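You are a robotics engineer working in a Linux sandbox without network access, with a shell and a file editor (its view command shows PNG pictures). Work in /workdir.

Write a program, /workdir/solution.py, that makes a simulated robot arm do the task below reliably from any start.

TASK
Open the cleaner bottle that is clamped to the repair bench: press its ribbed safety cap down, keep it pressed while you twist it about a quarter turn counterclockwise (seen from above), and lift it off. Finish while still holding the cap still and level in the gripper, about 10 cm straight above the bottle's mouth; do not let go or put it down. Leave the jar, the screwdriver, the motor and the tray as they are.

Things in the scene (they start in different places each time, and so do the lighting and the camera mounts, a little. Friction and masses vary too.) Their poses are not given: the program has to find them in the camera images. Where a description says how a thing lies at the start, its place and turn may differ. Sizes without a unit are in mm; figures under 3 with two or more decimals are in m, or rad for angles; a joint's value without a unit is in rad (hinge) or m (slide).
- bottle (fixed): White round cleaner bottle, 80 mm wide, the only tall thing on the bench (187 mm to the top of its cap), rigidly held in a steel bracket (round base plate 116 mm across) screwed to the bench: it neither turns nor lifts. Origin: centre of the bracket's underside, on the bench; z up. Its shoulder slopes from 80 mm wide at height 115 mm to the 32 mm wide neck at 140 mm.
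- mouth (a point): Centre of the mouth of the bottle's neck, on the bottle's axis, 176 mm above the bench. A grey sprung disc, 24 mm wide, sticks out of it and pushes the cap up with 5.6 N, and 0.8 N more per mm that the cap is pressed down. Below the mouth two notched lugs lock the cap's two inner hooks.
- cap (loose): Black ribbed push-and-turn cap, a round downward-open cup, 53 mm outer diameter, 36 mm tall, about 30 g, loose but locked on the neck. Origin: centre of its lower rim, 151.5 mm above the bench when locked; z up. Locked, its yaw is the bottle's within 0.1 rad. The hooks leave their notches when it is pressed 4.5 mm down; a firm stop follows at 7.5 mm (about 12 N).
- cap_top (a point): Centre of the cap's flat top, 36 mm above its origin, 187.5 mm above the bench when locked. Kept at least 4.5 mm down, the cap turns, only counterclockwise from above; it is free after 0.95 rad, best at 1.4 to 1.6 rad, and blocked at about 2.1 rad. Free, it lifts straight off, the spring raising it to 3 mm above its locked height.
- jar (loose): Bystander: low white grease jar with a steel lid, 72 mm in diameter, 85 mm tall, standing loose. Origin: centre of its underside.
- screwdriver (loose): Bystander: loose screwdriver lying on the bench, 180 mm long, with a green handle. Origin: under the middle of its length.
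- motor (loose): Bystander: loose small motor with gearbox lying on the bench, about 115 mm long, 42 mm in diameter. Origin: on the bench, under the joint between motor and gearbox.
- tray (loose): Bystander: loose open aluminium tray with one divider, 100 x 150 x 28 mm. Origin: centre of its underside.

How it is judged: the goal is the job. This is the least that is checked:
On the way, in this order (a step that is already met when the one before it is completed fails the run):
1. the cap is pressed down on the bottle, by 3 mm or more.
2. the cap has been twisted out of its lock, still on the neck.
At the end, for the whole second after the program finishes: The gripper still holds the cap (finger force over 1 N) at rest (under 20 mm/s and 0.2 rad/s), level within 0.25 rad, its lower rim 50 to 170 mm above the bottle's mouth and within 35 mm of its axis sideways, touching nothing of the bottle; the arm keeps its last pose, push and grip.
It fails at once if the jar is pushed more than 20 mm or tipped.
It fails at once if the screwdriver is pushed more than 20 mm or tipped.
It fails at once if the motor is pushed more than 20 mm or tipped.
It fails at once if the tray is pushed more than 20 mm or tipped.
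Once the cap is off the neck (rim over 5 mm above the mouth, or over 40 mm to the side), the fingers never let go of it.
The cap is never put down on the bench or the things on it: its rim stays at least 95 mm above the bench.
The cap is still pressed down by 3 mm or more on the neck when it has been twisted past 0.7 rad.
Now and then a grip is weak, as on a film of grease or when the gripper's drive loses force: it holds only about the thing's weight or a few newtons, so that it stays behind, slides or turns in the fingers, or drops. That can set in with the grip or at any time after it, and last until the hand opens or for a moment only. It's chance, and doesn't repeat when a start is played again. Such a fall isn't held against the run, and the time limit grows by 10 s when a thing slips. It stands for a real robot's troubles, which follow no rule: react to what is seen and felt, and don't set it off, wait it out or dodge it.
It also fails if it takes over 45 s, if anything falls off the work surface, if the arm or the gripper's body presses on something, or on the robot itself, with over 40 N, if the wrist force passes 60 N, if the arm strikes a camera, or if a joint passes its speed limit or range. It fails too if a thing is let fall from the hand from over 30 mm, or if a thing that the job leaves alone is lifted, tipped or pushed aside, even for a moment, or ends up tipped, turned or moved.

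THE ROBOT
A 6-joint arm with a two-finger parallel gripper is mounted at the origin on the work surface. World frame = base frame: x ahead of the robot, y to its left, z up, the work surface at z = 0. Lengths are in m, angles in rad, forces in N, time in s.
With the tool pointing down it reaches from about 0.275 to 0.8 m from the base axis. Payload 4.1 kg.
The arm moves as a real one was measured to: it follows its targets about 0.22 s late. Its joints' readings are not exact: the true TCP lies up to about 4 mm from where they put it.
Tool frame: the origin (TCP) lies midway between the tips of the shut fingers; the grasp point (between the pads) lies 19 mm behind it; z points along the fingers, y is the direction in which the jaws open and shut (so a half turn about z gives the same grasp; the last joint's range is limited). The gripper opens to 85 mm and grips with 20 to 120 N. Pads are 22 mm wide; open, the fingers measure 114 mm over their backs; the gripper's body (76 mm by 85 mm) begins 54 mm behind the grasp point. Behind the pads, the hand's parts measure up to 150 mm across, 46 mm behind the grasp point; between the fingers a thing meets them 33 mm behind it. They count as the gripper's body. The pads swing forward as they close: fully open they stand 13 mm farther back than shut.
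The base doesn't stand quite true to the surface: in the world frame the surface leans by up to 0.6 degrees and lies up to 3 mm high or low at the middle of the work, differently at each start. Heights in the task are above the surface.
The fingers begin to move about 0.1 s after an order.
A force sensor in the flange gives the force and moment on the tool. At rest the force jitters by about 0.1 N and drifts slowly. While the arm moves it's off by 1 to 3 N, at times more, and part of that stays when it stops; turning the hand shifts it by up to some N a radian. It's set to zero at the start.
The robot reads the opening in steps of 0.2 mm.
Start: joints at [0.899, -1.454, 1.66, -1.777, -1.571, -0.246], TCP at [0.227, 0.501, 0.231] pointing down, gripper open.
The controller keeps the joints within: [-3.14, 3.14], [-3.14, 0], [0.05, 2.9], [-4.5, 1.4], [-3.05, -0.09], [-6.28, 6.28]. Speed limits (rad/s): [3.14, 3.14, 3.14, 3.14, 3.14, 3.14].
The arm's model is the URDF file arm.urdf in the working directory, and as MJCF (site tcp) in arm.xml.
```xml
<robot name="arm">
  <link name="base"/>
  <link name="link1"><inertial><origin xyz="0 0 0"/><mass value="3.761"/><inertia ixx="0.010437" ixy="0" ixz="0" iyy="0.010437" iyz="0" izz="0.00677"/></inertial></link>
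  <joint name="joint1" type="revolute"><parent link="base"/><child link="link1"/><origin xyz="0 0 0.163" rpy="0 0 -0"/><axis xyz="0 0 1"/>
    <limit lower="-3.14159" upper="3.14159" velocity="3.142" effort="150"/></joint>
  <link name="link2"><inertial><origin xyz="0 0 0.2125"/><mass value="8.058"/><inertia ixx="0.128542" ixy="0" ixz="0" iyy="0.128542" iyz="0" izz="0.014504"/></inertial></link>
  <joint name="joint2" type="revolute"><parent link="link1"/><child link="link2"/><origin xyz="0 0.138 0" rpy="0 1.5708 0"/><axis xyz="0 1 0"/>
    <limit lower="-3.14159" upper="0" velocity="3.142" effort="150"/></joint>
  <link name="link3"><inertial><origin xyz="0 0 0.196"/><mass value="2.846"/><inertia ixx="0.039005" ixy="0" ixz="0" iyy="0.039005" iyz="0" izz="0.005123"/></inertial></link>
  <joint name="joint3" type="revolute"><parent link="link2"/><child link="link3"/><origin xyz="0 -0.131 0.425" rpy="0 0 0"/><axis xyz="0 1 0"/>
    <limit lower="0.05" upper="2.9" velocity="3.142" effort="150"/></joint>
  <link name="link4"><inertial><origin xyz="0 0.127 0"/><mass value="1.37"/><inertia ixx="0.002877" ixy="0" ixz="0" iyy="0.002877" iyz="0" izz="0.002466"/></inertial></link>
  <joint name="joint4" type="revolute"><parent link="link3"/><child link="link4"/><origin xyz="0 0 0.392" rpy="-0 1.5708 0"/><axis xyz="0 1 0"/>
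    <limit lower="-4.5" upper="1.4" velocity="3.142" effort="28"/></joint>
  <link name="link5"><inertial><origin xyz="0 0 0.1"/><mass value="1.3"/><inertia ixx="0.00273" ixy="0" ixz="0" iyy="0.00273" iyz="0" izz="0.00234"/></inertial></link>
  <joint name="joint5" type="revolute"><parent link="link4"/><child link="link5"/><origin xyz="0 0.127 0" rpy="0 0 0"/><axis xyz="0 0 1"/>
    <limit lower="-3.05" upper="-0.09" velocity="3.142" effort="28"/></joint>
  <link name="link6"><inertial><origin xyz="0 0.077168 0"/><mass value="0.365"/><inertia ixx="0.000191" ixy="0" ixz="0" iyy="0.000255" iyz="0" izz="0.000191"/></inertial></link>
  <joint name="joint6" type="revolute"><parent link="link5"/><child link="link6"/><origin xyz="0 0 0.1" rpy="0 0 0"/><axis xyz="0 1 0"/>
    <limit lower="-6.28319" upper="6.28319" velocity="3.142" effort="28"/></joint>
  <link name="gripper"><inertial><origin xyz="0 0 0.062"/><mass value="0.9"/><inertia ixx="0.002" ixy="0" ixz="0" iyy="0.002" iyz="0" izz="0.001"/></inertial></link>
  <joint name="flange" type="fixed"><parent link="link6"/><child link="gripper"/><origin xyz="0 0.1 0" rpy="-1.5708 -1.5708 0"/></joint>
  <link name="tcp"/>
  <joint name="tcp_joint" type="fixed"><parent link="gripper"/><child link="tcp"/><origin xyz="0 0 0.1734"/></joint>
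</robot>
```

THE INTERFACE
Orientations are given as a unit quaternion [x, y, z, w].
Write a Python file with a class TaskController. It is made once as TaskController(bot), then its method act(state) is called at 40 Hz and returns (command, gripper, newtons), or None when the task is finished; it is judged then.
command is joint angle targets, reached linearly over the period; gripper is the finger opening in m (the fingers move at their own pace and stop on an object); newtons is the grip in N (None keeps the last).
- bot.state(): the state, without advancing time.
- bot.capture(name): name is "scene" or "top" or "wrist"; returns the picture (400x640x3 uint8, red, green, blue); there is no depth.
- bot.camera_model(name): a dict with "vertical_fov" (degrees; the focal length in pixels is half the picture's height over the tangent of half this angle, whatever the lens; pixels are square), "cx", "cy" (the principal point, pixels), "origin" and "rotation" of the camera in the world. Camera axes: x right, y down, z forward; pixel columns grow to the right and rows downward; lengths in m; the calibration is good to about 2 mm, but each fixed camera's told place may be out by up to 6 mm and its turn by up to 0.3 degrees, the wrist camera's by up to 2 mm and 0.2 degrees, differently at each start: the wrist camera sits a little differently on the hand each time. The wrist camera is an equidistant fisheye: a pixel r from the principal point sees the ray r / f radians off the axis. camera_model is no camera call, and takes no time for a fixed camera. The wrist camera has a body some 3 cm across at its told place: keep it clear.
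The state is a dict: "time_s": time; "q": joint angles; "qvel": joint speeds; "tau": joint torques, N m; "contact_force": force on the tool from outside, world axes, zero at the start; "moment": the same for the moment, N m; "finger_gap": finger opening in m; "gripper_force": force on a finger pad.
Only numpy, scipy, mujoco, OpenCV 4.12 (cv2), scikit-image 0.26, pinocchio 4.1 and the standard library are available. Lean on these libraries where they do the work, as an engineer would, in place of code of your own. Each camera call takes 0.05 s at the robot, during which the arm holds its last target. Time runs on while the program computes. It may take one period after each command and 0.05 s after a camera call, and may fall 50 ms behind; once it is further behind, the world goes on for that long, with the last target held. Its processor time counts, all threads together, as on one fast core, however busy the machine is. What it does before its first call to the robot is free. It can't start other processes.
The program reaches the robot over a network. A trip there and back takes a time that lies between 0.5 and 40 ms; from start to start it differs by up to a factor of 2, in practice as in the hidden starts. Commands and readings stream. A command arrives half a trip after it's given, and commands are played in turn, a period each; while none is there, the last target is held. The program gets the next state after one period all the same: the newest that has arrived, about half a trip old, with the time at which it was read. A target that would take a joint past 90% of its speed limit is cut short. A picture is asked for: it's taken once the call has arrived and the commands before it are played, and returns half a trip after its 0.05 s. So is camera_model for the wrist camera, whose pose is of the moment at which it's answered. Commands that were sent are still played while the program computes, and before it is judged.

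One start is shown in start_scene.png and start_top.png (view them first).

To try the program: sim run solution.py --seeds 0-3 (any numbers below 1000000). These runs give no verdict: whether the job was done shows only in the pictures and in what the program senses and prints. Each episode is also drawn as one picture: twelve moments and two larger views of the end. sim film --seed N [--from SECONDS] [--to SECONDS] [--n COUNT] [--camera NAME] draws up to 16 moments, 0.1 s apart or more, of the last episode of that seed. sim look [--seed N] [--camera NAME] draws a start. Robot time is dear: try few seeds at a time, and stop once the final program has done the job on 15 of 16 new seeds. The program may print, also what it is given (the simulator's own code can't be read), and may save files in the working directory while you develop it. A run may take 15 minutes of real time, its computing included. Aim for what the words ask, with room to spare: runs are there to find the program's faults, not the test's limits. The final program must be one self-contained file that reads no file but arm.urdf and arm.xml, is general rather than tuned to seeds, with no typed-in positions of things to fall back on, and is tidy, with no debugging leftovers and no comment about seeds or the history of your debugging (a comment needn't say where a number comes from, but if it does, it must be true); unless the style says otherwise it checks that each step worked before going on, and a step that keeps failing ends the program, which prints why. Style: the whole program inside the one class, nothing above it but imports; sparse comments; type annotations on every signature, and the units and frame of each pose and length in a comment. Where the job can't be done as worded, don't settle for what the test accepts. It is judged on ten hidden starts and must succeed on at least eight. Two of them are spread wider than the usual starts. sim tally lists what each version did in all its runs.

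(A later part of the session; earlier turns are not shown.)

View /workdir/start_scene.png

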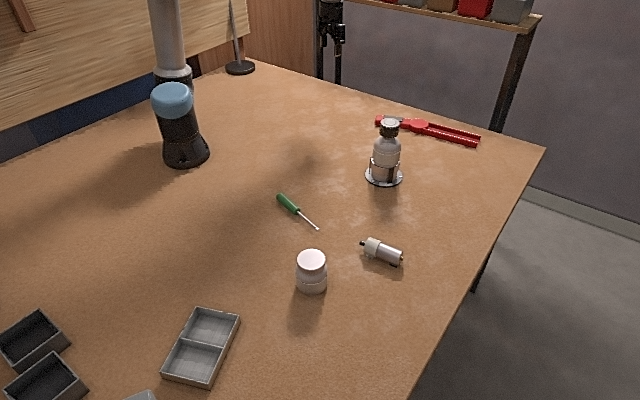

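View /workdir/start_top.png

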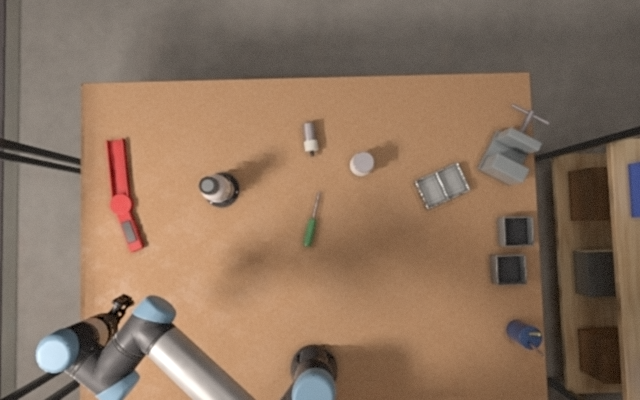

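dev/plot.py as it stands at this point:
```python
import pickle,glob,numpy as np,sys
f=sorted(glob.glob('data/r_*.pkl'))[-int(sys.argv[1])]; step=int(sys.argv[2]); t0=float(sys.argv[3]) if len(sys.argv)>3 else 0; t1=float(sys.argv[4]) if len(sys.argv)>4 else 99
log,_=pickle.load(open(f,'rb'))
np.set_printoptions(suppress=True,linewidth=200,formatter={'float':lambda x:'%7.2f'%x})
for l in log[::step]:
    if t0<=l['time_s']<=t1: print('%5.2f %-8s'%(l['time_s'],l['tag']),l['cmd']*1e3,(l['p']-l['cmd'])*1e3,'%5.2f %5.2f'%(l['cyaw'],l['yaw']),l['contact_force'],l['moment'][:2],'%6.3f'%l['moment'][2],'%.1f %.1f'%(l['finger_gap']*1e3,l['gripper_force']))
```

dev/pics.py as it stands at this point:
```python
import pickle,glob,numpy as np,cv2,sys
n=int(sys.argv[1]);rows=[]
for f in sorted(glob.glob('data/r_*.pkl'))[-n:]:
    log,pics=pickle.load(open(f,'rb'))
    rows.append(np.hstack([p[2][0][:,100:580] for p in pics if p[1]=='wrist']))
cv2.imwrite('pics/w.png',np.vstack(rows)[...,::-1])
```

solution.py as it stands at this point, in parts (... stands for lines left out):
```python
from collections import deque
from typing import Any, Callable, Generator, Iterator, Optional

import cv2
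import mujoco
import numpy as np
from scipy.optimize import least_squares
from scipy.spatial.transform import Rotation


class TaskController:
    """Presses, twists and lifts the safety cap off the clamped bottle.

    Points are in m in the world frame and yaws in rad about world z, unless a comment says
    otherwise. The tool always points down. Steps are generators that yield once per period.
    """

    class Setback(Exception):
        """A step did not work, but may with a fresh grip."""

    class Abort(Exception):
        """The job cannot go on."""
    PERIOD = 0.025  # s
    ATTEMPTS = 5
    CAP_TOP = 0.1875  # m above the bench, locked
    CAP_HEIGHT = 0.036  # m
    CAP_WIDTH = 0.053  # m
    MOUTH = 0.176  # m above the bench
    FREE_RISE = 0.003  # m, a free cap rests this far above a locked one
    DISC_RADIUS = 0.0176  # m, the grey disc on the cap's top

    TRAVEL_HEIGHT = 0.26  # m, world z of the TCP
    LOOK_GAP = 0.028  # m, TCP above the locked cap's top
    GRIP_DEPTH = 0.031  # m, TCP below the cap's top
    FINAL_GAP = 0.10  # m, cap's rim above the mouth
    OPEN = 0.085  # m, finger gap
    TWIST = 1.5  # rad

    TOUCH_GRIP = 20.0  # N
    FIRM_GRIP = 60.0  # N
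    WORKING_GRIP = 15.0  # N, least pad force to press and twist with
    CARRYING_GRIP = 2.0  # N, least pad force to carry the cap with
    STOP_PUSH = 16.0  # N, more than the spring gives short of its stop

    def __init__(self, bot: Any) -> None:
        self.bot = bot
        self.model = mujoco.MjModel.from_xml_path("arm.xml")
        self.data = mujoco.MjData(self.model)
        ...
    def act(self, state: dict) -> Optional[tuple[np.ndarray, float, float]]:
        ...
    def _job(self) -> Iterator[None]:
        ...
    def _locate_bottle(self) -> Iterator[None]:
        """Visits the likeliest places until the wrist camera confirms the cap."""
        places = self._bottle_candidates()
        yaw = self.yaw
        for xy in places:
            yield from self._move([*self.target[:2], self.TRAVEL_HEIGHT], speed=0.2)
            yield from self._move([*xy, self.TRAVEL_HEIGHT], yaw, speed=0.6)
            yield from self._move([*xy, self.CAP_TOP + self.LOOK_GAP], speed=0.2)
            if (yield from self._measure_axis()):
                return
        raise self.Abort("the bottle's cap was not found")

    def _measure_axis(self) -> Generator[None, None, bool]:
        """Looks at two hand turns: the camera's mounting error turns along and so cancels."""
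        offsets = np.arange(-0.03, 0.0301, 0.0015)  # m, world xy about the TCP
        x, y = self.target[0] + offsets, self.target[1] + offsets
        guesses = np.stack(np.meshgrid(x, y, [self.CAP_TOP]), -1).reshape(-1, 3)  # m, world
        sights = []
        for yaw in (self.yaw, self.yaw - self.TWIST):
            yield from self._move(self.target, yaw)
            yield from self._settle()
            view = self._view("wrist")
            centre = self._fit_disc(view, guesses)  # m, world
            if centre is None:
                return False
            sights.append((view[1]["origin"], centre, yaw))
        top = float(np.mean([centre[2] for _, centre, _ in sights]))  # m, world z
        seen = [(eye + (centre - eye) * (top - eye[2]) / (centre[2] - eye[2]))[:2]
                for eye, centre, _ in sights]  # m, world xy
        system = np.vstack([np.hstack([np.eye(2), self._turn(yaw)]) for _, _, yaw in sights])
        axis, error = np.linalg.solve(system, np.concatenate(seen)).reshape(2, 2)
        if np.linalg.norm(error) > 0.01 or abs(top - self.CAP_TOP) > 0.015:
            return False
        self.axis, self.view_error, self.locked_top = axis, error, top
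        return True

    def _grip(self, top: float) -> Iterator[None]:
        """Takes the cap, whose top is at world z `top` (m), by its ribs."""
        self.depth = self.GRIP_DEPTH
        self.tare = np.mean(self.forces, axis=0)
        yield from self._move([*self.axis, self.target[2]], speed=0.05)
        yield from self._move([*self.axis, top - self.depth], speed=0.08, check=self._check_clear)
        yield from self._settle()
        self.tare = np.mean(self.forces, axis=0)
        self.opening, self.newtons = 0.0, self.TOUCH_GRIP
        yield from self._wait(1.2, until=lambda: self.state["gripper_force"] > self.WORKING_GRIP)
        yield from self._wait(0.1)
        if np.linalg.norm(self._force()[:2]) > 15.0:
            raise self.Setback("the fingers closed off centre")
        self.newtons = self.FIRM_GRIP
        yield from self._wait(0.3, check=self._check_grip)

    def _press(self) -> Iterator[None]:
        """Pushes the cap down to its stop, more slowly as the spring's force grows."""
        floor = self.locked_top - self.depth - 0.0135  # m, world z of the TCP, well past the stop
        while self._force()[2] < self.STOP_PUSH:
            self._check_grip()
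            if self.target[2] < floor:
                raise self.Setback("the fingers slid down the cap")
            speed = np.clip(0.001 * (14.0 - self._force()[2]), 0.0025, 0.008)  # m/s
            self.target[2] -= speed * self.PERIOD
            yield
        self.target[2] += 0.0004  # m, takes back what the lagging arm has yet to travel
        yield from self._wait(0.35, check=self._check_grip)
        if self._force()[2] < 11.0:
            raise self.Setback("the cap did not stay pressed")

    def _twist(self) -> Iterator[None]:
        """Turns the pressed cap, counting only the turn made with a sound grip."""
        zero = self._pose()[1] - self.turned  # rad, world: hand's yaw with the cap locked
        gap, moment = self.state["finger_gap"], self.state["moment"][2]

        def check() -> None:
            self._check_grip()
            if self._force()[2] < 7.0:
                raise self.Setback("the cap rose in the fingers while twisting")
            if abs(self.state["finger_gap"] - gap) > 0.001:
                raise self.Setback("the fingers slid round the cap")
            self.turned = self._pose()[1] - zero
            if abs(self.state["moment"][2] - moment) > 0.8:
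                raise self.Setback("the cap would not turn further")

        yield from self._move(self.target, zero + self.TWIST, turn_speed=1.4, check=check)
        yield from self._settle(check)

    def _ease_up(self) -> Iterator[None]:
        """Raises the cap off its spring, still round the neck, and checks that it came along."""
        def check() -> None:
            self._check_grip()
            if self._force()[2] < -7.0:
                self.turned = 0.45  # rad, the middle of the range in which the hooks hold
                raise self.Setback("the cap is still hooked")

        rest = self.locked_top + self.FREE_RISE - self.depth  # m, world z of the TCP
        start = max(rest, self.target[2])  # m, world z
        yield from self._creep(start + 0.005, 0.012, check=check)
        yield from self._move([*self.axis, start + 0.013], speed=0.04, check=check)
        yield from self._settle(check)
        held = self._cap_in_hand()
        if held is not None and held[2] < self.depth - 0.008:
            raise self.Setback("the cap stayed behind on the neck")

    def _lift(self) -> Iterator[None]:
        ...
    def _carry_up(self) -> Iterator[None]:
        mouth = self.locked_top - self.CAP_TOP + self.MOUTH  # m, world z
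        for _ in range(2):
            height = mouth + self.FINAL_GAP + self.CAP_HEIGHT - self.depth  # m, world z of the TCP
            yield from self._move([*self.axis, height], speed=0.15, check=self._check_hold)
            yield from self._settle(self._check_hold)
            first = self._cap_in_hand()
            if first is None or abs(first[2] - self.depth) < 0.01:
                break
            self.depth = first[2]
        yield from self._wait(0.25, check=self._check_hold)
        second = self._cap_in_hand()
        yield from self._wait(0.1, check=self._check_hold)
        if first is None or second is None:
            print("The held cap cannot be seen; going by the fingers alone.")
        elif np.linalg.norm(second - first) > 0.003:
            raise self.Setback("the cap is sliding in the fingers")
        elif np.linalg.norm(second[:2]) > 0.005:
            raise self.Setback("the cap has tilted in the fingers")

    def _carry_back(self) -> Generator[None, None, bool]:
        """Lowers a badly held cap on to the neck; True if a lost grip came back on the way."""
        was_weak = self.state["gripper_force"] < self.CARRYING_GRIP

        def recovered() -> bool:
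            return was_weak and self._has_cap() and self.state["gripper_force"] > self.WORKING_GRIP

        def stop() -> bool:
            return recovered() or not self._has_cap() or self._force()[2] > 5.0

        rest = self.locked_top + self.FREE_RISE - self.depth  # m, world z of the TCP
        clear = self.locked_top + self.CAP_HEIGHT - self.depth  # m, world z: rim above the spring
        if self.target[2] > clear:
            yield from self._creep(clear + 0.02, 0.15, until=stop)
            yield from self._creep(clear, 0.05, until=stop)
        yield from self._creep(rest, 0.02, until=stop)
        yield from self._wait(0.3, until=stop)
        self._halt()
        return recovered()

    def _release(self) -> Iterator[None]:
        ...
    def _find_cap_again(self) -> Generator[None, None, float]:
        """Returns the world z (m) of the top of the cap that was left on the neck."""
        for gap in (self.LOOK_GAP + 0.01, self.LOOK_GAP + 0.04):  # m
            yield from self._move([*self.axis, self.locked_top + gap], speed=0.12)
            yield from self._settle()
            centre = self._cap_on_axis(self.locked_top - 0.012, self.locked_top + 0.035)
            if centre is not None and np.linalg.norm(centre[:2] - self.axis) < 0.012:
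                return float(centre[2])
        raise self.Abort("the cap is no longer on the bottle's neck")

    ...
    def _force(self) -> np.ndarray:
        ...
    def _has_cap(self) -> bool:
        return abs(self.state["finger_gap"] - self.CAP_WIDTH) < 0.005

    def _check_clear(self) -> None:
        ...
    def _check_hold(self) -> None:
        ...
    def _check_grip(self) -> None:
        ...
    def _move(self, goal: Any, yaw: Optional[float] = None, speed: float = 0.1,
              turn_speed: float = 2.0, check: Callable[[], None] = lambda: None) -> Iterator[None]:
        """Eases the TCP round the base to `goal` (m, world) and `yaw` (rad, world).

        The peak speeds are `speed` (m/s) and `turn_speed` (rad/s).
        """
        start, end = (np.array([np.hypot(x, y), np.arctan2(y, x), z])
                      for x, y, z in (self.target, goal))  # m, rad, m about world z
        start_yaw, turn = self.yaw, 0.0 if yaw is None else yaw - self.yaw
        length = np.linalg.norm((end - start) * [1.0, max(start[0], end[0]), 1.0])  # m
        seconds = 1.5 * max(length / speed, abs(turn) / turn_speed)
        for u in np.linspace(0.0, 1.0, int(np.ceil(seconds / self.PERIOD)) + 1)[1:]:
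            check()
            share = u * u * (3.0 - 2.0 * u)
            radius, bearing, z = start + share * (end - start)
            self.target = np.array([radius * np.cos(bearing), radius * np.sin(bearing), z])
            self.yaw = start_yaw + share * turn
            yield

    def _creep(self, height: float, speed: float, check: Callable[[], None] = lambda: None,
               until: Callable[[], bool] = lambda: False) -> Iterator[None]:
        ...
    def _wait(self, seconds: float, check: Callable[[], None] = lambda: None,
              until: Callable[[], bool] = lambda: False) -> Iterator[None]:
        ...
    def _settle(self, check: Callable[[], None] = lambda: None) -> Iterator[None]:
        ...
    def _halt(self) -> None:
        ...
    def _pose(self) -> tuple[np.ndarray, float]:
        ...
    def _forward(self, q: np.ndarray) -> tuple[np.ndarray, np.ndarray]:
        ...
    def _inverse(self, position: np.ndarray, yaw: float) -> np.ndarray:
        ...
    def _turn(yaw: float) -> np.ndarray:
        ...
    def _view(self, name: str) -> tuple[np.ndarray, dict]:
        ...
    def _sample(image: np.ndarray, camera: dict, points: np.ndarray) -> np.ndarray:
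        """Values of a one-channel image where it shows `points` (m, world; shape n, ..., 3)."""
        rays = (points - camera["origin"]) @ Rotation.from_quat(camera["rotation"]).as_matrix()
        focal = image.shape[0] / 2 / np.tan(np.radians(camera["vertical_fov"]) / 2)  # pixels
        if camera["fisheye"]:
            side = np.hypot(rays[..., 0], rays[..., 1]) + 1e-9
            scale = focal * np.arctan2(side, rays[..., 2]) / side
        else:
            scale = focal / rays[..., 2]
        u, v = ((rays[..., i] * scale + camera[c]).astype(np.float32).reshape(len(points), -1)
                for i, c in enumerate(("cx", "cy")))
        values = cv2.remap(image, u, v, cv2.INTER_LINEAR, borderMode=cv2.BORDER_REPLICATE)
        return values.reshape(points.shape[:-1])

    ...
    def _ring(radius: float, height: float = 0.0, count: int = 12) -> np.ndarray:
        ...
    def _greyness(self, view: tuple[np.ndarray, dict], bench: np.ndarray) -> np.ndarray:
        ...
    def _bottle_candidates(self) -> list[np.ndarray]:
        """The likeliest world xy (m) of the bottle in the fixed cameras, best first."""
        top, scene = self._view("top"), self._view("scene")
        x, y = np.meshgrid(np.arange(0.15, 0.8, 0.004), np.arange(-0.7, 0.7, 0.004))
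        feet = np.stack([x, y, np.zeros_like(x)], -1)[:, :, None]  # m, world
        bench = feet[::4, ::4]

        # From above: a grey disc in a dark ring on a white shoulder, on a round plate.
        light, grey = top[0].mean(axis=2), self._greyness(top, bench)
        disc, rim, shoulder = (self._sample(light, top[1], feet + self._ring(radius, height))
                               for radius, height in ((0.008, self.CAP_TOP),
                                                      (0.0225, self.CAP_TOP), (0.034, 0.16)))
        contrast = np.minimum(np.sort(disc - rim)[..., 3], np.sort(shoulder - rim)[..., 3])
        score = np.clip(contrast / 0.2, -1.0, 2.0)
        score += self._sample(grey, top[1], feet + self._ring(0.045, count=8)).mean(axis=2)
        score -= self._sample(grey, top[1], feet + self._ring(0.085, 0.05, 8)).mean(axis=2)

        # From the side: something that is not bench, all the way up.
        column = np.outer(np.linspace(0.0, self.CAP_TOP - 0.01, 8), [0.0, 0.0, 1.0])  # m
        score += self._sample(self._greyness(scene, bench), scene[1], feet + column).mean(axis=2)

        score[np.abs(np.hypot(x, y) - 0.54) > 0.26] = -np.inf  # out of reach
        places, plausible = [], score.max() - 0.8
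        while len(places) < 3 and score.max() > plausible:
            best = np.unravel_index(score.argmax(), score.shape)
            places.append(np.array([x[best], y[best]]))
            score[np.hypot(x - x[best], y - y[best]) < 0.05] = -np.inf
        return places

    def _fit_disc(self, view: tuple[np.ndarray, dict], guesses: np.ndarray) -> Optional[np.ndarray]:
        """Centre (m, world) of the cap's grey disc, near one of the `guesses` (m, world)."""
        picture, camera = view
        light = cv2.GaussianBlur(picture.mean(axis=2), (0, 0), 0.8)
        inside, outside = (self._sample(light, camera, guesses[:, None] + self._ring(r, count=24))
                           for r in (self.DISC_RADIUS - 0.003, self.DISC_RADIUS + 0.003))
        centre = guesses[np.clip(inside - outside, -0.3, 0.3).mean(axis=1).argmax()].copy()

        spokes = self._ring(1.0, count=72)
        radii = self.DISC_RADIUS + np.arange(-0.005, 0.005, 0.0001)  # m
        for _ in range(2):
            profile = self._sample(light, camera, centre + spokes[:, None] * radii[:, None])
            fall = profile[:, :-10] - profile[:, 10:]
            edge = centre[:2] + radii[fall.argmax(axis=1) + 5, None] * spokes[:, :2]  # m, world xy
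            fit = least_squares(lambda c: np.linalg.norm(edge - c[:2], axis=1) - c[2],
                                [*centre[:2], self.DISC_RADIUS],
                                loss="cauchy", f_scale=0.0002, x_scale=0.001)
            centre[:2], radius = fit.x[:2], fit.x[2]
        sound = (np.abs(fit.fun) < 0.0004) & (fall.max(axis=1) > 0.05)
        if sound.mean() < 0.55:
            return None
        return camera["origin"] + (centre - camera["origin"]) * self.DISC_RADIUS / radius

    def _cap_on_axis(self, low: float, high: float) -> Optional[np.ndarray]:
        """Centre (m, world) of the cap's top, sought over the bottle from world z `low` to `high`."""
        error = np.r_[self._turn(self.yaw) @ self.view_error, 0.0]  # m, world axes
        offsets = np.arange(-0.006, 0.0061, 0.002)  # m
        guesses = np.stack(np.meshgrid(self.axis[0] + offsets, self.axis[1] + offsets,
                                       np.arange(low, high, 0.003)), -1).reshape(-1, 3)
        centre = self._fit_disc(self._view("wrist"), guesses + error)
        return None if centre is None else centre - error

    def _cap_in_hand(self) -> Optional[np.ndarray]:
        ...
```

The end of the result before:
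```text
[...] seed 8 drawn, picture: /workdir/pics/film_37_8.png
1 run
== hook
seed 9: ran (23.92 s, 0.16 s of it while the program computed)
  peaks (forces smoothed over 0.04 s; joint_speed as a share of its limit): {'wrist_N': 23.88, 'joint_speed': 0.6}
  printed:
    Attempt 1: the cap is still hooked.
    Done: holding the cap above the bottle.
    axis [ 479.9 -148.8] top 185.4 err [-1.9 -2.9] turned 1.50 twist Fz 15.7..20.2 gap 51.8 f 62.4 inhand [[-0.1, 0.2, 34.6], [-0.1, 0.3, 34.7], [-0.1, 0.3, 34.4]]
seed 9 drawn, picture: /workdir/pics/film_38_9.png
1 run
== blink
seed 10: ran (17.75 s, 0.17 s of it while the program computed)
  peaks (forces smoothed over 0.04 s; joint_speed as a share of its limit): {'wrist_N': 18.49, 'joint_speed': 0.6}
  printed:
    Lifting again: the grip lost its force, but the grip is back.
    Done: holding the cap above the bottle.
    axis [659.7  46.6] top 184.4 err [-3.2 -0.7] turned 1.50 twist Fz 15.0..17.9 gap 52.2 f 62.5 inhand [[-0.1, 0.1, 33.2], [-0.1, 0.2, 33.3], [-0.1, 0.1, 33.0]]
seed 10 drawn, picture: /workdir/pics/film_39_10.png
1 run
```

```bash
cd /workdir; python3 dev/plot.py 5 3 14 18; python3 dev/plot.py 3 2 10 13;  sim film --seed 5 --from 14.5 --to 18.3 --n 16 --camera wrist
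```

```text
14.01 ease_up  [ 521.29 -287.57  164.99] [  -0.03    0.03   -5.97]  1.15  1.15 [   0.34   -0.18   -0.38] [  -0.03   -0.02]  0.015 51.1 62.3
14.08 ease_up  [ 521.29 -287.57  164.99] [  -0.01    0.01   -3.99]  1.15  1.15 [   0.06   -0.43   -1.03] [  -0.03   -0.02]  0.031 51.1 62.3
14.16 ease_up  [ 521.29 -287.57  164.99] [   0.01   -0.01   -2.31]  1.15  1.15 [  -0.07   -0.25   -0.74] [  -0.01   -0.02]  0.016 51.1 62.3
14.23 ease_up  [ 521.29 -287.57  164.99] [   0.01   -0.01   -1.26]  1.15  1.15 [   0.46   -0.07   -0.58] [  -0.03   -0.01]  0.008 51.1 62.3
14.31 ease_up  [ 521.29 -287.57  164.99] [   0.00   -0.00   -0.68]  1.15  1.15 [   0.43   -0.26   -0.92] [  -0.03   -0.03]  0.008 51.1 62.3
14.45 lift     [ 521.29 -287.57  166.43] [   0.00   -0.00   -1.66]  1.15  1.15 [   0.00   -0.21   -1.07] [  -0.03   -0.03]  0.011 51.1 62.3
14.53 lift     [ 521.29 -287.57  170.49] [  -0.03    0.02   -5.58]  1.15  1.15 [   0.11   -0.26   -1.03] [  -0.03   -0.02]  0.005 51.1 62.3
14.60 lift     [ 521.29 -287.57  176.75] [  -0.05    0.05  -11.13]  1.15  1.15 [   0.03   -0.13   -1.49] [  -0.03   -0.03]  0.008 51.1 62.3
14.68 lift     [ 521.29 -287.57  184.79] [  -0.07    0.06  -17.14]  1.15  1.15 [   0.07   -0.42   -1.26] [  -0.05   -0.02]  0.017 51.1 62.3
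14.75 lift     [ 521.29 -287.57  194.22] [  -0.06    0.05  -22.77]  1.15  1.15 [   0.20   -0.14   -1.12] [  -0.04   -0.01]  0.015 51.1 62.3
14.82 lift     [ 521.29 -287.57  204.60] [  -0.02    0.02  -27.56]  1.15  1.15 [  -0.01   -0.30   -0.92] [  -0.03    0.00]  0.014 51.1 62.3
14.90 lift     [ 521.29 -287.57  215.54] [   0.03   -0.03  -31.26]  1.15  1.15 [   0.07   -0.74   -1.75] [  -0.04   -0.01]  0.015 51.1 62.3
14.97 lift     [ 521.29 -287.57  226.61] [   0.09   -0.08  -33.74]  1.15  1.15 [   0.50   -0.31   -0.67] [  -0.04   -0.01]  0.018 51.1 62.3
15.05 lift     [ 521.29 -287.57  237.41] [   0.15   -0.14  -34.91]  1.15  1.15 [  -0.06    0.32   -0.77] [  -0.03    0.01]  0.018 51.1 62.3
15.12 lift     [ 521.29 -287.57  247.52] [   0.21   -0.19  -34.75]  1.15  1.15 [  -0.01   -0.47   -0.94] [  -0.05   -0.01]  0.027 51.1 62.3
15.20 lift     [ 521.29 -287.57  256.53] [   0.25   -0.23  -33.23]  1.15  1.15 [  -0.98   -0.28   -0.72] [  -0.04    0.01]  0.004 51.1 62.3
15.28 lift     [ 521.29 -287.57  264.03] [   0.27   -0.25  -30.36]  1.15  1.15 [  -0.12   -0.84   -1.16] [  -0.05   -0.02]  0.007 51.1 62.3
15.35 lift     [ 521.29 -287.57  269.60] [   0.27   -0.24  -26.12]  1.15  1.15 [   0.31   -0.32   -1.32] [  -0.03   -0.04]  0.005 51.1 62.3
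15.43 lift     [ 521.29 -287.57  272.83] [   0.26   -0.23  -20.50]  1.15  1.15 [   0.61   -0.19   -0.51] [  -0.04   -0.01]  0.016 51.1 62.3
15.50 lift     [ 521.29 -287.57  273.49] [   0.22   -0.20  -13.69]  1.15  1.15 [  -0.22   -0.74   -0.58] [  -0.05   -0.01]  0.016 51.1 62.3
15.57 lift     [ 521.29 -287.57  273.49] [   0.18   -0.17   -8.01]  1.15  1.15 [   0.12   -0.04   -0.74] [  -0.01   -0.04]  0.013 51.1 62.3
15.65 lift     [ 521.29 -287.57  273.49] [   0.13   -0.12   -4.38]  1.15  1.15 [   0.36   -0.59   -0.45] [  -0.04   -0.02]  0.023 51.1 62.3
15.72 lift     [ 521.29 -287.57  273.49] [   0.08   -0.07   -2.33]  1.15  1.15 [   0.12   -0.40   -0.76] [  -0.04   -0.02]  0.004 51.1 62.3
15.80 lift     [ 521.29 -287.57  273.49] [   0.04   -0.03   -1.23]  1.15  1.15 [   0.32   -0.27   -0.90] [  -0.02   -0.02]  0.009 51.1 62.3
15.88 lift     [ 521.31 -287.59  265.17] [   0.00   -0.00    7.66]  1.15  1.15 [   0.17   -0.09   -0.27] [  -0.01   -0.01]  0.007 54.5 0.0
15.95 lift     [ 521.31 -287.59  253.92] [   0.06   -0.05   18.96]  1.15  1.15 [  -0.23   -0.04    0.34] [  -0.02    0.00] -0.003 55.0 0.0
16.02 lift     [ 521.31 -287.59  242.67] [   0.12   -0.11   27.14]  1.15  1.15 [   0.07   -0.42    0.87] [  -0.03    0.01]  0.005 55.0 0.0
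16.10 lift     [ 521.31 -287.59  231.42] [   0.17   -0.14   31.91]  1.15  1.15 [   0.21   -0.36    1.45] [  -0.03    0.03]  0.006 55.0 0.0
16.18 lift     [ 521.31 -287.59  220.17] [   0.21   -0.18   34.49]  1.15  1.15 [  -0.04   -0.55    0.39] [  -0.05    0.00]  0.014 55.0 0.0
16.25 lift     [ 521.31 -287.59  208.92] [   0.25   -0.21   35.84]  1.15  1.15 [   0.02   -0.98    0.46] [  -0.05    0.01]  0.024 55.0 0.0
16.32 lift     [ 521.31 -287.59  203.74] [   0.27   -0.25   30.47]  1.15  1.15 [   0.45   -0.60    0.52] [  -0.05    0.00]  0.030 55.0 0.0
16.40 lift     [ 521.31 -287.59  199.99] [   0.25   -0.22   23.56]  1.15  1.15 [   0.25   -0.89   -0.11] [  -0.05    0.02]  0.017 55.0 0.0
16.48 lift     [ 521.31 -287.59  196.24] [   0.14   -0.14   18.53]  1.15  1.15 [   0.71   -0.56    0.00] [  -0.05    0.01]  0.037 55.0 0.0
16.55 lift     [ 521.31 -287.59  192.49] [   0.10   -0.10   15.67]  1.15  1.15 [   0.16   -0.35   -0.31] [  -0.02    0.00]  0.005 55.0 0.0
16.62 lift     [ 521.31 -287.59  188.74] [   0.08   -0.08   14.12]  1.15  1.15 [   0.09   -0.04    0.31] [  -0.03    0.04] -0.012 55.0 0.0
16.70 lift     [ 521.31 -287.59  184.99] [   0.06   -0.06   13.30]  1.15  1.15 [   0.08   -0.39    0.27] [  -0.03    0.02]  0.011 55.0 0.0
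16.77 lift     [ 521.31 -287.59  183.49] [   0.05   -0.05   10.63]  1.15  1.15 [  -0.39   -0.57    0.62] [  -0.07    0.04]  0.039 55.0 0.0
16.85 lift     [ 521.31 -287.59  181.99] [   0.03   -0.02    8.33]  1.15  1.15 [  -0.03   -0.29    0.24] [  -0.03    0.04]  0.013 55.0 0.0
16.93 lift     [ 521.31 -287.59  180.49] [   0.01   -0.02    6.80]  1.15  1.15 [   0.36   -0.28    0.54] [  -0.03    0.02]  0.001 55.0 0.0
17.00 lift     [ 521.31 -287.59  178.99] [   0.02   -0.01    5.96]  1.15  1.15 [   0.33   -0.10    0.61] [  -0.04    0.03] -0.003 55.0 0.0
17.07 lift     [ 521.31 -287.59  177.49] [   0.00   -0.00    5.47]  1.15  1.15 [   0.18   -0.39    0.28] [  -0.05    0.04]  0.014 55.0 0.0
17.15 lift     [ 521.31 -287.59  175.99] [   0.00   -0.00    5.23]  1.15  1.15 [   0.51   -0.60    0.70] [  -0.04    0.03]  0.009 55.0 0.0
17.23 lift     [ 521.31 -287.59  174.49] [   0.00   -0.00    5.11]  1.15  1.15 [   0.32   -0.09    0.39] [  -0.02    0.02]  0.007 55.0 0.0
17.30 lift     [ 521.31 -287.59  172.99] [   0.01   -0.01    5.05]  1.15  1.15 [   0.23   -0.22    0.86] [  -0.01    0.04]  0.011 55.0 0.0
17.38 lift     [ 521.31 -287.59  171.49] [   0.00   -0.00    5.01]  1.15  1.15 [   0.10   -0.19    0.69] [  -0.03    0.04]  0.014 55.0 0.0
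17.45 lift     [ 521.31 -287.59  169.99] [   0.00   -0.00    5.00]  1.15  1.15 [  -0.06   -0.31    0.38] [  -0.04    0.05]  0.013 55.0 0.1
17.52 lift     [ 521.31 -287.59  168.49] [   0.00   -0.01    4.99]  1.15  1.15 [   0.06   -0.46    0.60] [  -0.03    0.03]  0.012 55.0 0.1
17.60 lift     [ 521.31 -287.59  166.99] [  -0.00   -0.00    4.98]  1.15  1.15 [  -0.08   -0.31    0.36] [  -0.03    0.06]  0.011 55.0 0.1
17.68 lift     [ 521.31 -287.59  165.49] [   0.00   -0.00    4.98]  1.15  1.15 [  -0.25   -0.29   -0.00] [  -0.02    0.05]  0.013 55.0 0.1
17.75 lift     [ 521.31 -287.59  163.99] [   0.00   -0.01    4.98]  1.15  1.15 [   0.35   -0.18   -0.15] [  -0.03    0.04]  0.028 55.0 0.1
17.82 lift     [ 521.31 -287.59  162.49] [  -0.00   -0.00    4.98]  1.15  1.15 [  -0.37   -0.28    0.28] [  -0.02    0.06]  0.006 55.0 0.1
17.90 lift     [ 521.31 -287.59  160.99] [  -0.00   -0.00    4.98]  1.15  1.15 [   0.18   -0.61    0.13] [  -0.02    0.03]  0.027 55.0 0.1
17.98 lift     [ 521.31 -287.59  159.49] [   0.00   -0.00    4.99]  1.15  1.15 [   0.40   -0.28    0.38] [  -0.01    0.03]  0.004 55.0 0.1
10.01 twist    [ 448.98  111.92  145.76] [   0.87    0.01    1.21]  0.86  0.55 [  -2.14    3.36   17.05] [   0.11    0.28] -0.081 51.3 62.5
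10.06 twist    [ 448.98  111.92  145.76] [   0.88    0.01    1.22]  0.92  0.62 [  -2.09    3.14   17.00] [   0.11    0.29] -0.069 51.3 62.5
10.11 twist    [ 448.98  111.92  145.76] [   0.88    0.00    1.22]  0.97  0.68 [  -2.43    2.94   17.27] [   0.11    0.30] -0.065 51.3 62.5
10.16 twist    [ 448.98  111.92  145.76] [   0.88    0.01    1.22]  1.01  0.74 [  -2.01    2.44   17.21] [   0.11    0.30] -0.075 51.3 62.5
10.21 twist    [ 448.98  111.92  145.76] [   0.88    0.01    1.22]  1.05  0.80 [  -1.79    2.07   17.05] [   0.10    0.30] -0.060 51.3 62.5
10.26 twist    [ 448.98  111.92  145.76] [   0.87    0.01    1.22]  1.08  0.85 [  -0.87    2.00   17.73] [   0.10    0.32] -0.055 51.3 62.5
10.31 release  [ 449.82  111.92  147.54] [  -0.36   -0.01   -1.01]  0.88  0.91 [  -0.65    1.11    2.44] [  -0.04    0.04] -0.016 54.5 0.0
10.36 release  [ 449.82  111.92  147.54] [  -0.77    0.00   -1.56]  0.88  0.95 [  -0.95    1.27   -0.21] [   0.03    0.07] -0.021 55.0 0.1
10.41 release  [ 449.82  111.92  147.54] [  -0.82    0.00   -1.60]  0.88  0.97 [  -0.50    0.89   -0.05] [  -0.02    0.02]  0.003 55.0 0.0
10.46 release  [ 449.82  111.92  147.54] [  -0.63   -0.00   -1.29]  0.88  0.96 [  -0.71    0.89    0.16] [  -0.02    0.01] -0.012 55.0 0.0
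10.51 release  [ 449.82  111.92  147.54] [  -0.44   -0.00   -0.93]  0.88  0.94 [  -0.57    0.88    0.20] [  -0.02    0.02] -0.010 59.6 0.0
10.56 release  [ 449.82  111.92  147.54] [  -0.30   -0.01   -0.64]  0.88  0.93 [  -0.84    0.90    0.07] [  -0.02    0.01] -0.021 66.7 0.0
10.61 release  [ 449.82  111.92  147.54] [  -0.19   -0.00   -0.43]  0.88  0.91 [  -0.55    1.31    0.43] [  -0.01    0.01] -0.027 73.7 0.0
10.66 find_cap [ 449.82  111.92  147.69] [  -0.12    0.00   -0.44]  0.88  0.90 [  -0.72    1.12    0.56] [  -0.02    0.01] -0.026 80.3 0.0
10.71 find_cap [ 449.81  111.92  148.88] [  -0.05   -0.01   -1.52]  0.88  0.90 [  -0.81    0.95    0.20] [  -0.01    0.00] -0.011 84.8 0.0
10.76 find_cap [ 449.78  111.92  151.13] [  -0.01    0.00   -3.69]  0.88  0.89 [  -0.74    0.99   -0.07] [  -0.01    0.00] -0.024 85.0 0.0
10.81 find_cap [ 449.75  111.92  154.30] [  -0.01    0.00   -6.69]  0.88  0.89 [  -0.89    1.09   -0.14] [  -0.02    0.00] -0.013 85.0 0.0
10.86 find_cap [ 449.70  111.92  158.27] [   0.04   -0.00  -10.10]  0.88  0.88 [  -0.82    0.75   -0.56] [  -0.02   -0.00] -0.010 85.0 0.0
10.91 find_cap [ 449.65  111.92  162.91] [   0.07   -0.00  -13.64]  0.88  0.88 [  -0.87    0.80   -0.76] [  -0.01    0.00] -0.018 85.0 0.0
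10.96 find_cap [ 449.60  111.92  168.07] [   0.11   -0.00  -17.03]  0.88  0.88 [  -0.96    1.10   -0.45] [  -0.01   -0.01] -0.017 85.0 0.0
11.01 find_cap [ 449.53  111.92  173.63] [   0.16   -0.00  -20.12]  0.88  0.88 [  -0.69    1.61   -0.86] [  -0.01   -0.00] -0.032 85.0 0.0
11.06 find_cap [ 449.47  111.92  179.45] [   0.22   -0.01  -22.76]  0.88  0.88 [  -0.82    1.01   -1.44] [  -0.02   -0.01] -0.021 85.0 0.0
11.11 find_cap [ 449.40  111.92  185.41] [   0.28   -0.00  -24.90]  0.88  0.88 [  -0.83    1.30   -1.25] [  -0.01    0.00] -0.026 85.0 0.0
11.16 find_cap [ 449.34  111.92  191.37] [   0.36   -0.01  -26.47]  0.88  0.88 [  -0.84    1.57   -1.18] [  -0.01   -0.00] -0.018 85.0 0.0
11.21 find_cap [ 449.27  111.92  197.19] [   0.41   -0.01  -27.44]  0.88  0.88 [  -1.29    1.16   -0.69] [  -0.02    0.00] -0.028 85.0 0.0
11.26 find_cap [ 449.21  111.92  202.75] [   0.47   -0.01  -27.79]  0.88  0.88 [  -0.54    1.38   -0.42] [  -0.02   -0.00] -0.027 85.0 0.0
11.31 find_cap [ 449.15  111.92  207.92] [   0.51   -0.01  -27.50]  0.88  0.88 [  -1.07    1.28   -0.07] [  -0.02   -0.00] -0.025 85.0 0.0
11.36 find_cap [ 449.10  111.92  212.55] [   0.54   -0.01  -26.56]  0.88  0.88 [  -0.57    0.18   -1.14] [  -0.01   -0.00] -0.017 85.0 0.0
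11.41 find_cap [ 449.06  111.92  216.52] [   0.54   -0.01  -24.98]  0.88  0.88 [  -0.66    1.20   -0.50] [  -0.00    0.01] -0.025 85.0 0.0
11.46 find_cap [ 449.02  111.92  219.69] [   0.54   -0.01  -22.73]  0.88  0.88 [  -0.54    0.98   -0.61] [  -0.02   -0.00] -0.022 85.0 0.0
11.51 find_cap [ 449.00  111.92  221.94] [   0.51   -0.01  -19.83]  0.88  0.88 [  -0.53    1.02    0.05] [  -0.02   -0.00] -0.021 85.0 0.0
11.56 find_cap [ 448.98  111.92  223.13] [   0.47   -0.02  -16.27]  0.88  0.88 [  -0.02    1.01   -0.28] [  -0.01   -0.01] -0.007 85.0 0.0
11.61 find_cap [ 448.98  111.92  223.28] [   0.41   -0.01  -12.22]  0.88  0.88 [  -0.43    1.03    0.10] [  -0.00   -0.00] -0.011 85.0 0.0
11.66 find_cap [ 448.98  111.92  223.28] [   0.35   -0.02   -8.67]  0.88  0.88 [  -0.48    0.88   -0.29] [  -0.00   -0.02] -0.021 85.0 0.0
11.71 find_cap [ 448.98  111.92  223.28] [   0.29   -0.01   -5.92]  0.88  0.88 [  -0.97    1.01   -0.13] [   0.00   -0.00] -0.023 85.0 0.0
11.76 find_cap [ 448.98  111.92  223.28] [   0.23   -0.01   -3.93]  0.88  0.88 [  -0.86    1.25    0.08] [  -0.00    0.01] -0.025 85.0 0.0
11.81 find_cap [ 448.98  111.92  223.28] [   0.17   -0.00   -2.58]  0.88  0.88 [  -0.77    0.78    0.02] [  -0.00   -0.01] -0.019 85.0 0.0
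11.86 find_cap [ 448.98  111.92  223.28] [   0.11   -0.00   -1.68]  0.88  0.88 [  -0.75    0.81   -0.31] [  -0.01   -0.01] -0.022 85.0 0.0
11.91 find_cap [ 448.98  111.92  223.28] [   0.08   -0.00   -1.08]  0.88  0.88 [  -0.77    0.76   -0.35] [  -0.01    0.00] -0.022 85.0 0.0
11.96 find_cap [ 448.98  111.92  223.28] [   0.05    0.00   -0.70]  0.88  0.88 [  -0.61    0.94   -0.42] [  -0.01   -0.01] -0.021 85.0 0.0
12.07 grip     [ 448.98  111.92  222.97] [   0.02    0.00    0.06]  0.88  0.88 [  -0.97    0.80   -0.61] [  -0.01   -0.00] -0.016 85.0 0.0
12.12 grip     [ 448.98  111.92  222.08] [   0.03    0.00    1.05]  0.88  0.88 [  -1.12    0.72   -0.50] [  -0.02   -0.01] -0.014 85.0 0.0
12.18 grip     [ 448.98  111.92  220.65] [   0.01   -0.00    2.50]  0.88  0.88 [  -1.02    0.81   -0.38] [  -0.01   -0.01] -0.017 85.0 0.0
12.22 grip     [ 448.98  111.92  218.73] [   0.02    0.00    4.30]  0.88  0.88 [  -0.69    1.10   -0.43] [  -0.01    0.01] -0.026 85.0 0.0
12.28 grip     [ 448.98  111.92  216.39] [   0.03    0.00    6.27]  0.88  0.88 [  -0.85    0.76    0.03] [  -0.01    0.00] -0.020 85.0 0.0
12.32 grip     [ 448.98  111.92  213.66] [   0.05    0.00    8.27]  0.88  0.88 [  -0.89    1.25    0.08] [   0.00   -0.00] -0.024 85.0 0.0
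12.38 grip     [ 448.98  111.92  210.60] [   0.05   -0.00   10.22]  0.88  0.88 [  -0.58    0.81    0.60] [  -0.01    0.01] -0.017 85.0 0.0
12.43 grip     [ 448.98  111.92  207.26] [   0.05   -0.00   12.03]  0.88  0.88 [  -0.91    0.96    0.33] [  -0.02    0.01] -0.030 85.0 0.0
12.47 grip     [ 448.98  111.92  203.69] [   0.04    0.00   13.66]  0.88  0.88 [  -0.35    0.94    0.86] [  -0.01    0.01] -0.025 85.0 0.0
12.53 grip     [ 448.98  111.92  199.94] [   0.07    0.00   15.13]  0.88  0.88 [  -0.79    0.91    0.44] [  -0.02    0.01] -0.017 85.0 0.0
12.57 grip     [ 448.98  111.92  196.06] [   0.08    0.00   16.38]  0.88  0.88 [  -0.75    1.00    0.30] [  -0.01    0.01] -0.023 85.0 0.0
12.62 grip     [ 448.98  111.92  192.11] [   0.10   -0.00   17.38]  0.88  0.88 [  -0.72    1.35    0.59] [  -0.03    0.01] -0.031 85.0 0.0
12.68 grip     [ 448.98  111.92  188.13] [   0.11   -0.00   18.14]  0.88  0.88 [  -0.99    1.01    0.72] [  -0.01    0.01] -0.018 85.0 0.0
12.72 grip     [ 448.98  111.92  184.18] [   0.11   -0.00   18.66]  0.88  0.88 [  -0.52    0.80    0.45] [  -0.02    0.01] -0.019 85.0 0.0
12.78 grip     [ 448.98  111.92  180.31] [   0.12   -0.00   18.93]  0.88  0.88 [  -0.66    1.46    0.41] [  -0.01    0.01] -0.025 85.0 0.0
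12.82 grip     [ 448.98  111.92  176.56] [   0.13   -0.01   18.95]  0.88  0.88 [  -0.71    1.07    0.86] [  -0.02    0.02] -0.024 85.0 0.0
12.88 grip     [ 448.98  111.92  172.99] [   0.13   -0.01   18.67]  0.88  0.88 [  -0.62    0.92    0.26] [  -0.02    0.01] -0.016 85.0 0.0
12.93 grip     [ 448.98  111.92  169.65] [   0.13   -0.01   18.22]  0.88  0.88 [  -0.49    1.25   -0.03] [  -0.01    0.01] -0.027 85.0 0.0
12.97 grip     [ 448.98  111.92  166.59] [   0.13   -0.00   17.50]  0.88  0.88 [  -0.29    0.65    0.14] [  -0.02    0.02] -0.022 85.0 0.0
picture: /workdir/pics/part_0_5.png
```

View /workdir/pics/part_0_5.png

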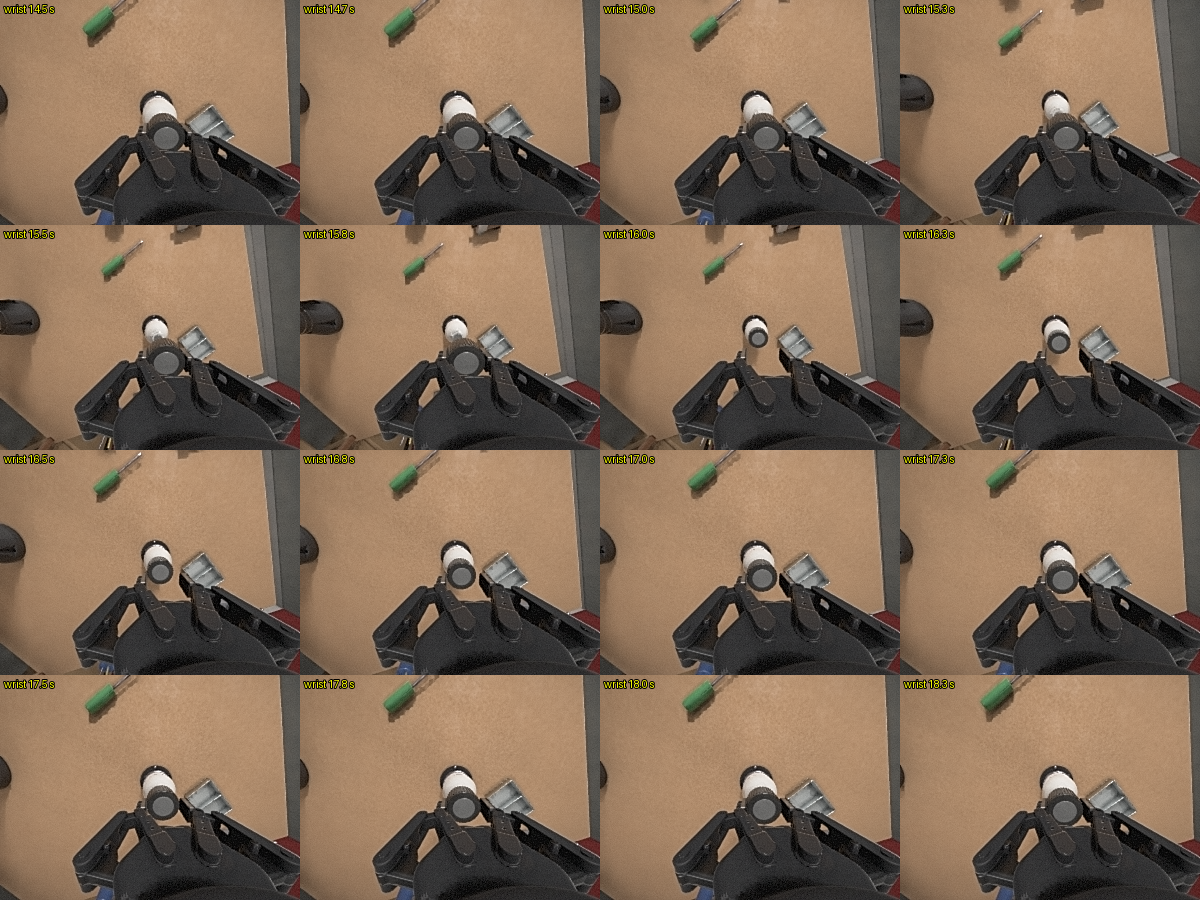

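```bash
cd /workdir; python3 - <<'E'
s=open('solution.py').read()
def rep(a,b):
    global s
    assert s.count(a)==1,a
    s=s.replace(a,b)
rep('''from typing import''','''from itertools import product
from typing import''')
rep('''    Points are in m in the world frame and yaws in rad about world z, unless a comment says
    otherwise. The tool always points down. Steps are generators that yield once per period.
''','''    Lengths are in m, points in the world frame and yaws in rad about world z, unless a comment
    says otherwise. The tool always points down. Steps are generators that yield once a period.
''')
rep('CARRYING_GRIP = 2.0','CARRYING_GRIP = 1.5')
rep('''        places = self._bottle_candidates()
        yaw = self.yaw
        for xy in places:
''','''        yaws = (self.yaw, self.yaw + self.TWIST / 2)  # rad, world: a second try in other light
        for xy, yaw in product(self._bottle_candidates(), yaws):
''')
rep('''        yield from self._wait(0.1)
        if np.linalg''','''        yield from self._wait(0.1)
        if self.state["finger_gap"] < self.CAP_WIDTH - 0.008:  # m
            raise self.Abort("there is no cap on the bottle's neck")
        if np.linalg''')
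rep('''            return recovered() or not self._has_cap() or self._force()[2] > 5.0

''','''            landed = self._pose()[0][2] < near and self._force()[2] > 8.0
            return landed or recovered() or not self._has_cap()

''')
rep('''        if self.target[2] > clear:
            yield from self._creep(clear + 0.02, 0.15, until=stop)
            yield from self._creep(clear, 0.05, until=stop)
        yield from self._creep(rest, 0.02, until=stop)
''','''        near = clear + 0.02  # m, world z
        for height, speed in ((near, 0.15), (clear, 0.05), (rest, 0.02)):
            yield from self._creep(min(height, self.target[2]), speed, until=stop)
''')
rep('''        raise self.Abort("the cap is no longer on the bottle's neck")
''','''        print("The cap is not seen level on the neck; feeling for it.")
        return self.locked_top + 0.01
''')
rep("""world z of the TCP
        clear =""","""world z of the TCP
        clear =""")
rep('''        return abs(self.state["finger_gap"] - self.CAP_WIDTH) < 0.005''','''        return abs(self.state["finger_gap"] - self.CAP_WIDTH) < 0.005  # m''')
rep('''["finger_gap"] - gap) > 0.001:''','''["finger_gap"] - gap) > 0.001:  # m''')
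rep('''        gap, moment = self.state["finger_gap"], self.state["moment"][2]''','''        gap, moment = self.state["finger_gap"], self.state["moment"][2]  # m; N m about world z''')
rep('''        held = self._cap_in_hand()''','''        held = self._cap_in_hand()  # m from the TCP, world axes''')
rep('''            first = self._cap_in_hand()''','''            first = self._cap_in_hand()  # m from the TCP, world axes''')
rep('''        second = self._cap_in_hand()''','''        second = self._cap_in_hand()  # m from the TCP, world axes''')
rep('''np.concatenate(seen)).reshape(2, 2)''','''np.concatenate(seen)).reshape(2, 2)  # m''')
rep('''np.arange(-0.7, 0.7, 0.004))''','''np.arange(-0.7, 0.7, 0.004))  # m, world''')
rep('''        """Centre (m, world) of the cap's top, sought over the bottle from world z `low` to `high`."""''','''        """Centre (m, world) of the cap's top, sought on the axis from world z `low` to `high`."""''')
rep('''        rays = (points - camera["origin"]) @ Rotation.from_quat(camera["rotation"]).as_matrix()''','''        axes = Rotation.from_quat(camera["rotation"]).as_matrix()
        rays = (points - camera["origin"]) @ axes  # m, camera frame''')
rep('''        seconds = 1.5''','''        seconds = 1.5''')
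open('solution.py','w').write(s)
E
cat > dev/margin.py <<'E'
import pickle,glob,numpy as np
exec(open('solution.py').read().replace("        if sound.mean() < 0.55:","        self.m.append(round(float(sound.mean()),2))\n        if sound.mean() < 0.55:"))
c=TaskController(None)
for f in sorted(glob.glob('data/r_*.pkl'))[-10:]:
    log,pics=pickle.load(open(f,'rb')); c.m=[]
    for t,n,(im,cam),(p,_) in pics:
        if n!='wrist': continue
        o=np.arange(-.02,.02,.002); held=min(log,key=lambda l:abs(l['time_s']-t))['finger_gap']<.06
        g=np.stack(np.meshgrid(p[0]+o,p[1]+o,[p[2]+.033 if held else .1875]),-1).reshape(-1,3)
        c._fit_disc((np.log(im.astype(np.float32)+8),cam),g)
    print(c.m)
E
python3 dev/margin.py
(cat solution.py dev/wrap.py; echo "MODE='air'"; cat dev/inject.py) > dev/inj.py; sim run dev/inj.py --seeds 17
cat solution.py dev/wrap.py > dev/t.py; sim run dev/t.py --seeds 11,15,22
```

```text
[1.0, 1.0, 1.0, 1.0, 1.0]
[1.0, 1.0, 1.0, 1.0, 1.0]
[1.0, 1.0, 0.97, 0.96, 0.97]
[1.0, 1.0, 1.0, 1.0, 1.0]
[1.0, 1.0, 0.93, 0.99, 0.96, 0.96, 0.96]
[0.99, 1.0, 0.9, 1.0, 0.9, 0.9, 0.89]
[1.0, 1.0, 1.0, 1.0, 1.0, 1.0]
[1.0, 1.0, 1.0, 1.0, 0.97, 0.97]
[0.97, 1.0, 1.0, 0.99, 1.0, 1.0]
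[1.0, 1.0, 0.99, 1.0, 1.0]
seed 17: ran (24.46 s, 0.18 s of it while the program computed)
  peaks (forces smoothed over 0.04 s; joint_speed as a share of its limit): {'wrist_N': 19.17, 'joint_speed': 0.6}
  printed:
    Attempt 1: the grip lost its force.
    Done: holding the cap above the bottle.
    axis [560.8 242.6] top 188.8 err [-1.  -1.8] turned 1.50 twist Fz 15.5..19.0 gap 52.0 f 62.5 inhand [[-0.4, -0.1, 33.0], [-0.3, -0.0, 32.7], [-0.3, 0.1, 32.8], [-0.3, 0.0, 32.5]]
seed 17 drawn, picture: /workdir/pics/film_40_17.png
1 run
seed 11: ran (16.07 s, 0.2 s of it while the program computed)
  peaks (forces smoothed over 0.04 s; joint_speed as a share of its limit): {'wrist_N': 21.37, 'joint_speed': 0.6}
  printed:
    Done: holding the cap above the bottle.
    axis [382.5 252.1] top 179.2 err [-3.7 -2.8] turned 1.50 twist Fz 17.8..20.9 gap 52.2 f 62.5 inhand [[-0.4, -0.8, 32.4], [-0.4, -0.7, 32.4], [-0.4, -0.7, 32.2]]
seed 15: ran (16.93 s, 0.21 s of it while the program computed)
  peaks (forces smoothed over 0.04 s; joint_speed as a share of its limit): {'wrist_N': 18.57, 'joint_speed': 0.6}
  printed:
    Done: holding the cap above the bottle.
    axis [645.3 125.7] top 183.4 err [-2.2 -0.2] turned 1.50 twist Fz 15.5..18.2 gap 52.2 f 62.5 inhand [[-0.0, -0.3, 33.5], [-0.0, -0.3, 33.4], [0.0, -0.3, 33.2]]
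seed 22: ran (22.65 s, 0.18 s of it while the program computed)
  peaks (forces smoothed over 0.04 s; joint_speed as a share of its limit): {'wrist_N': 25.21, 'joint_speed': 0.6}
  printed:
    Attempt 1: the fingers slid round the cap.
    Done: holding the cap above the bottle.
    axis [552.4 -88.5] top 181.8 err [-2.9 -2.4] turned 1.50 twist Fz 16.2..19.5 gap 51.1 f 62.3 inhand [[-1.1, -0.8, 33.8], [-1.1, -0.6, 34.0], [-1.1, -0.7, 33.7]]
seed 11 drawn, picture: /workdir/pics/film_43_11.png
seed 15 drawn, picture: /workdir/pics/film_43_15.png
seed 22 drawn, picture: /workdir/pics/film_43_22.png
3 run
```

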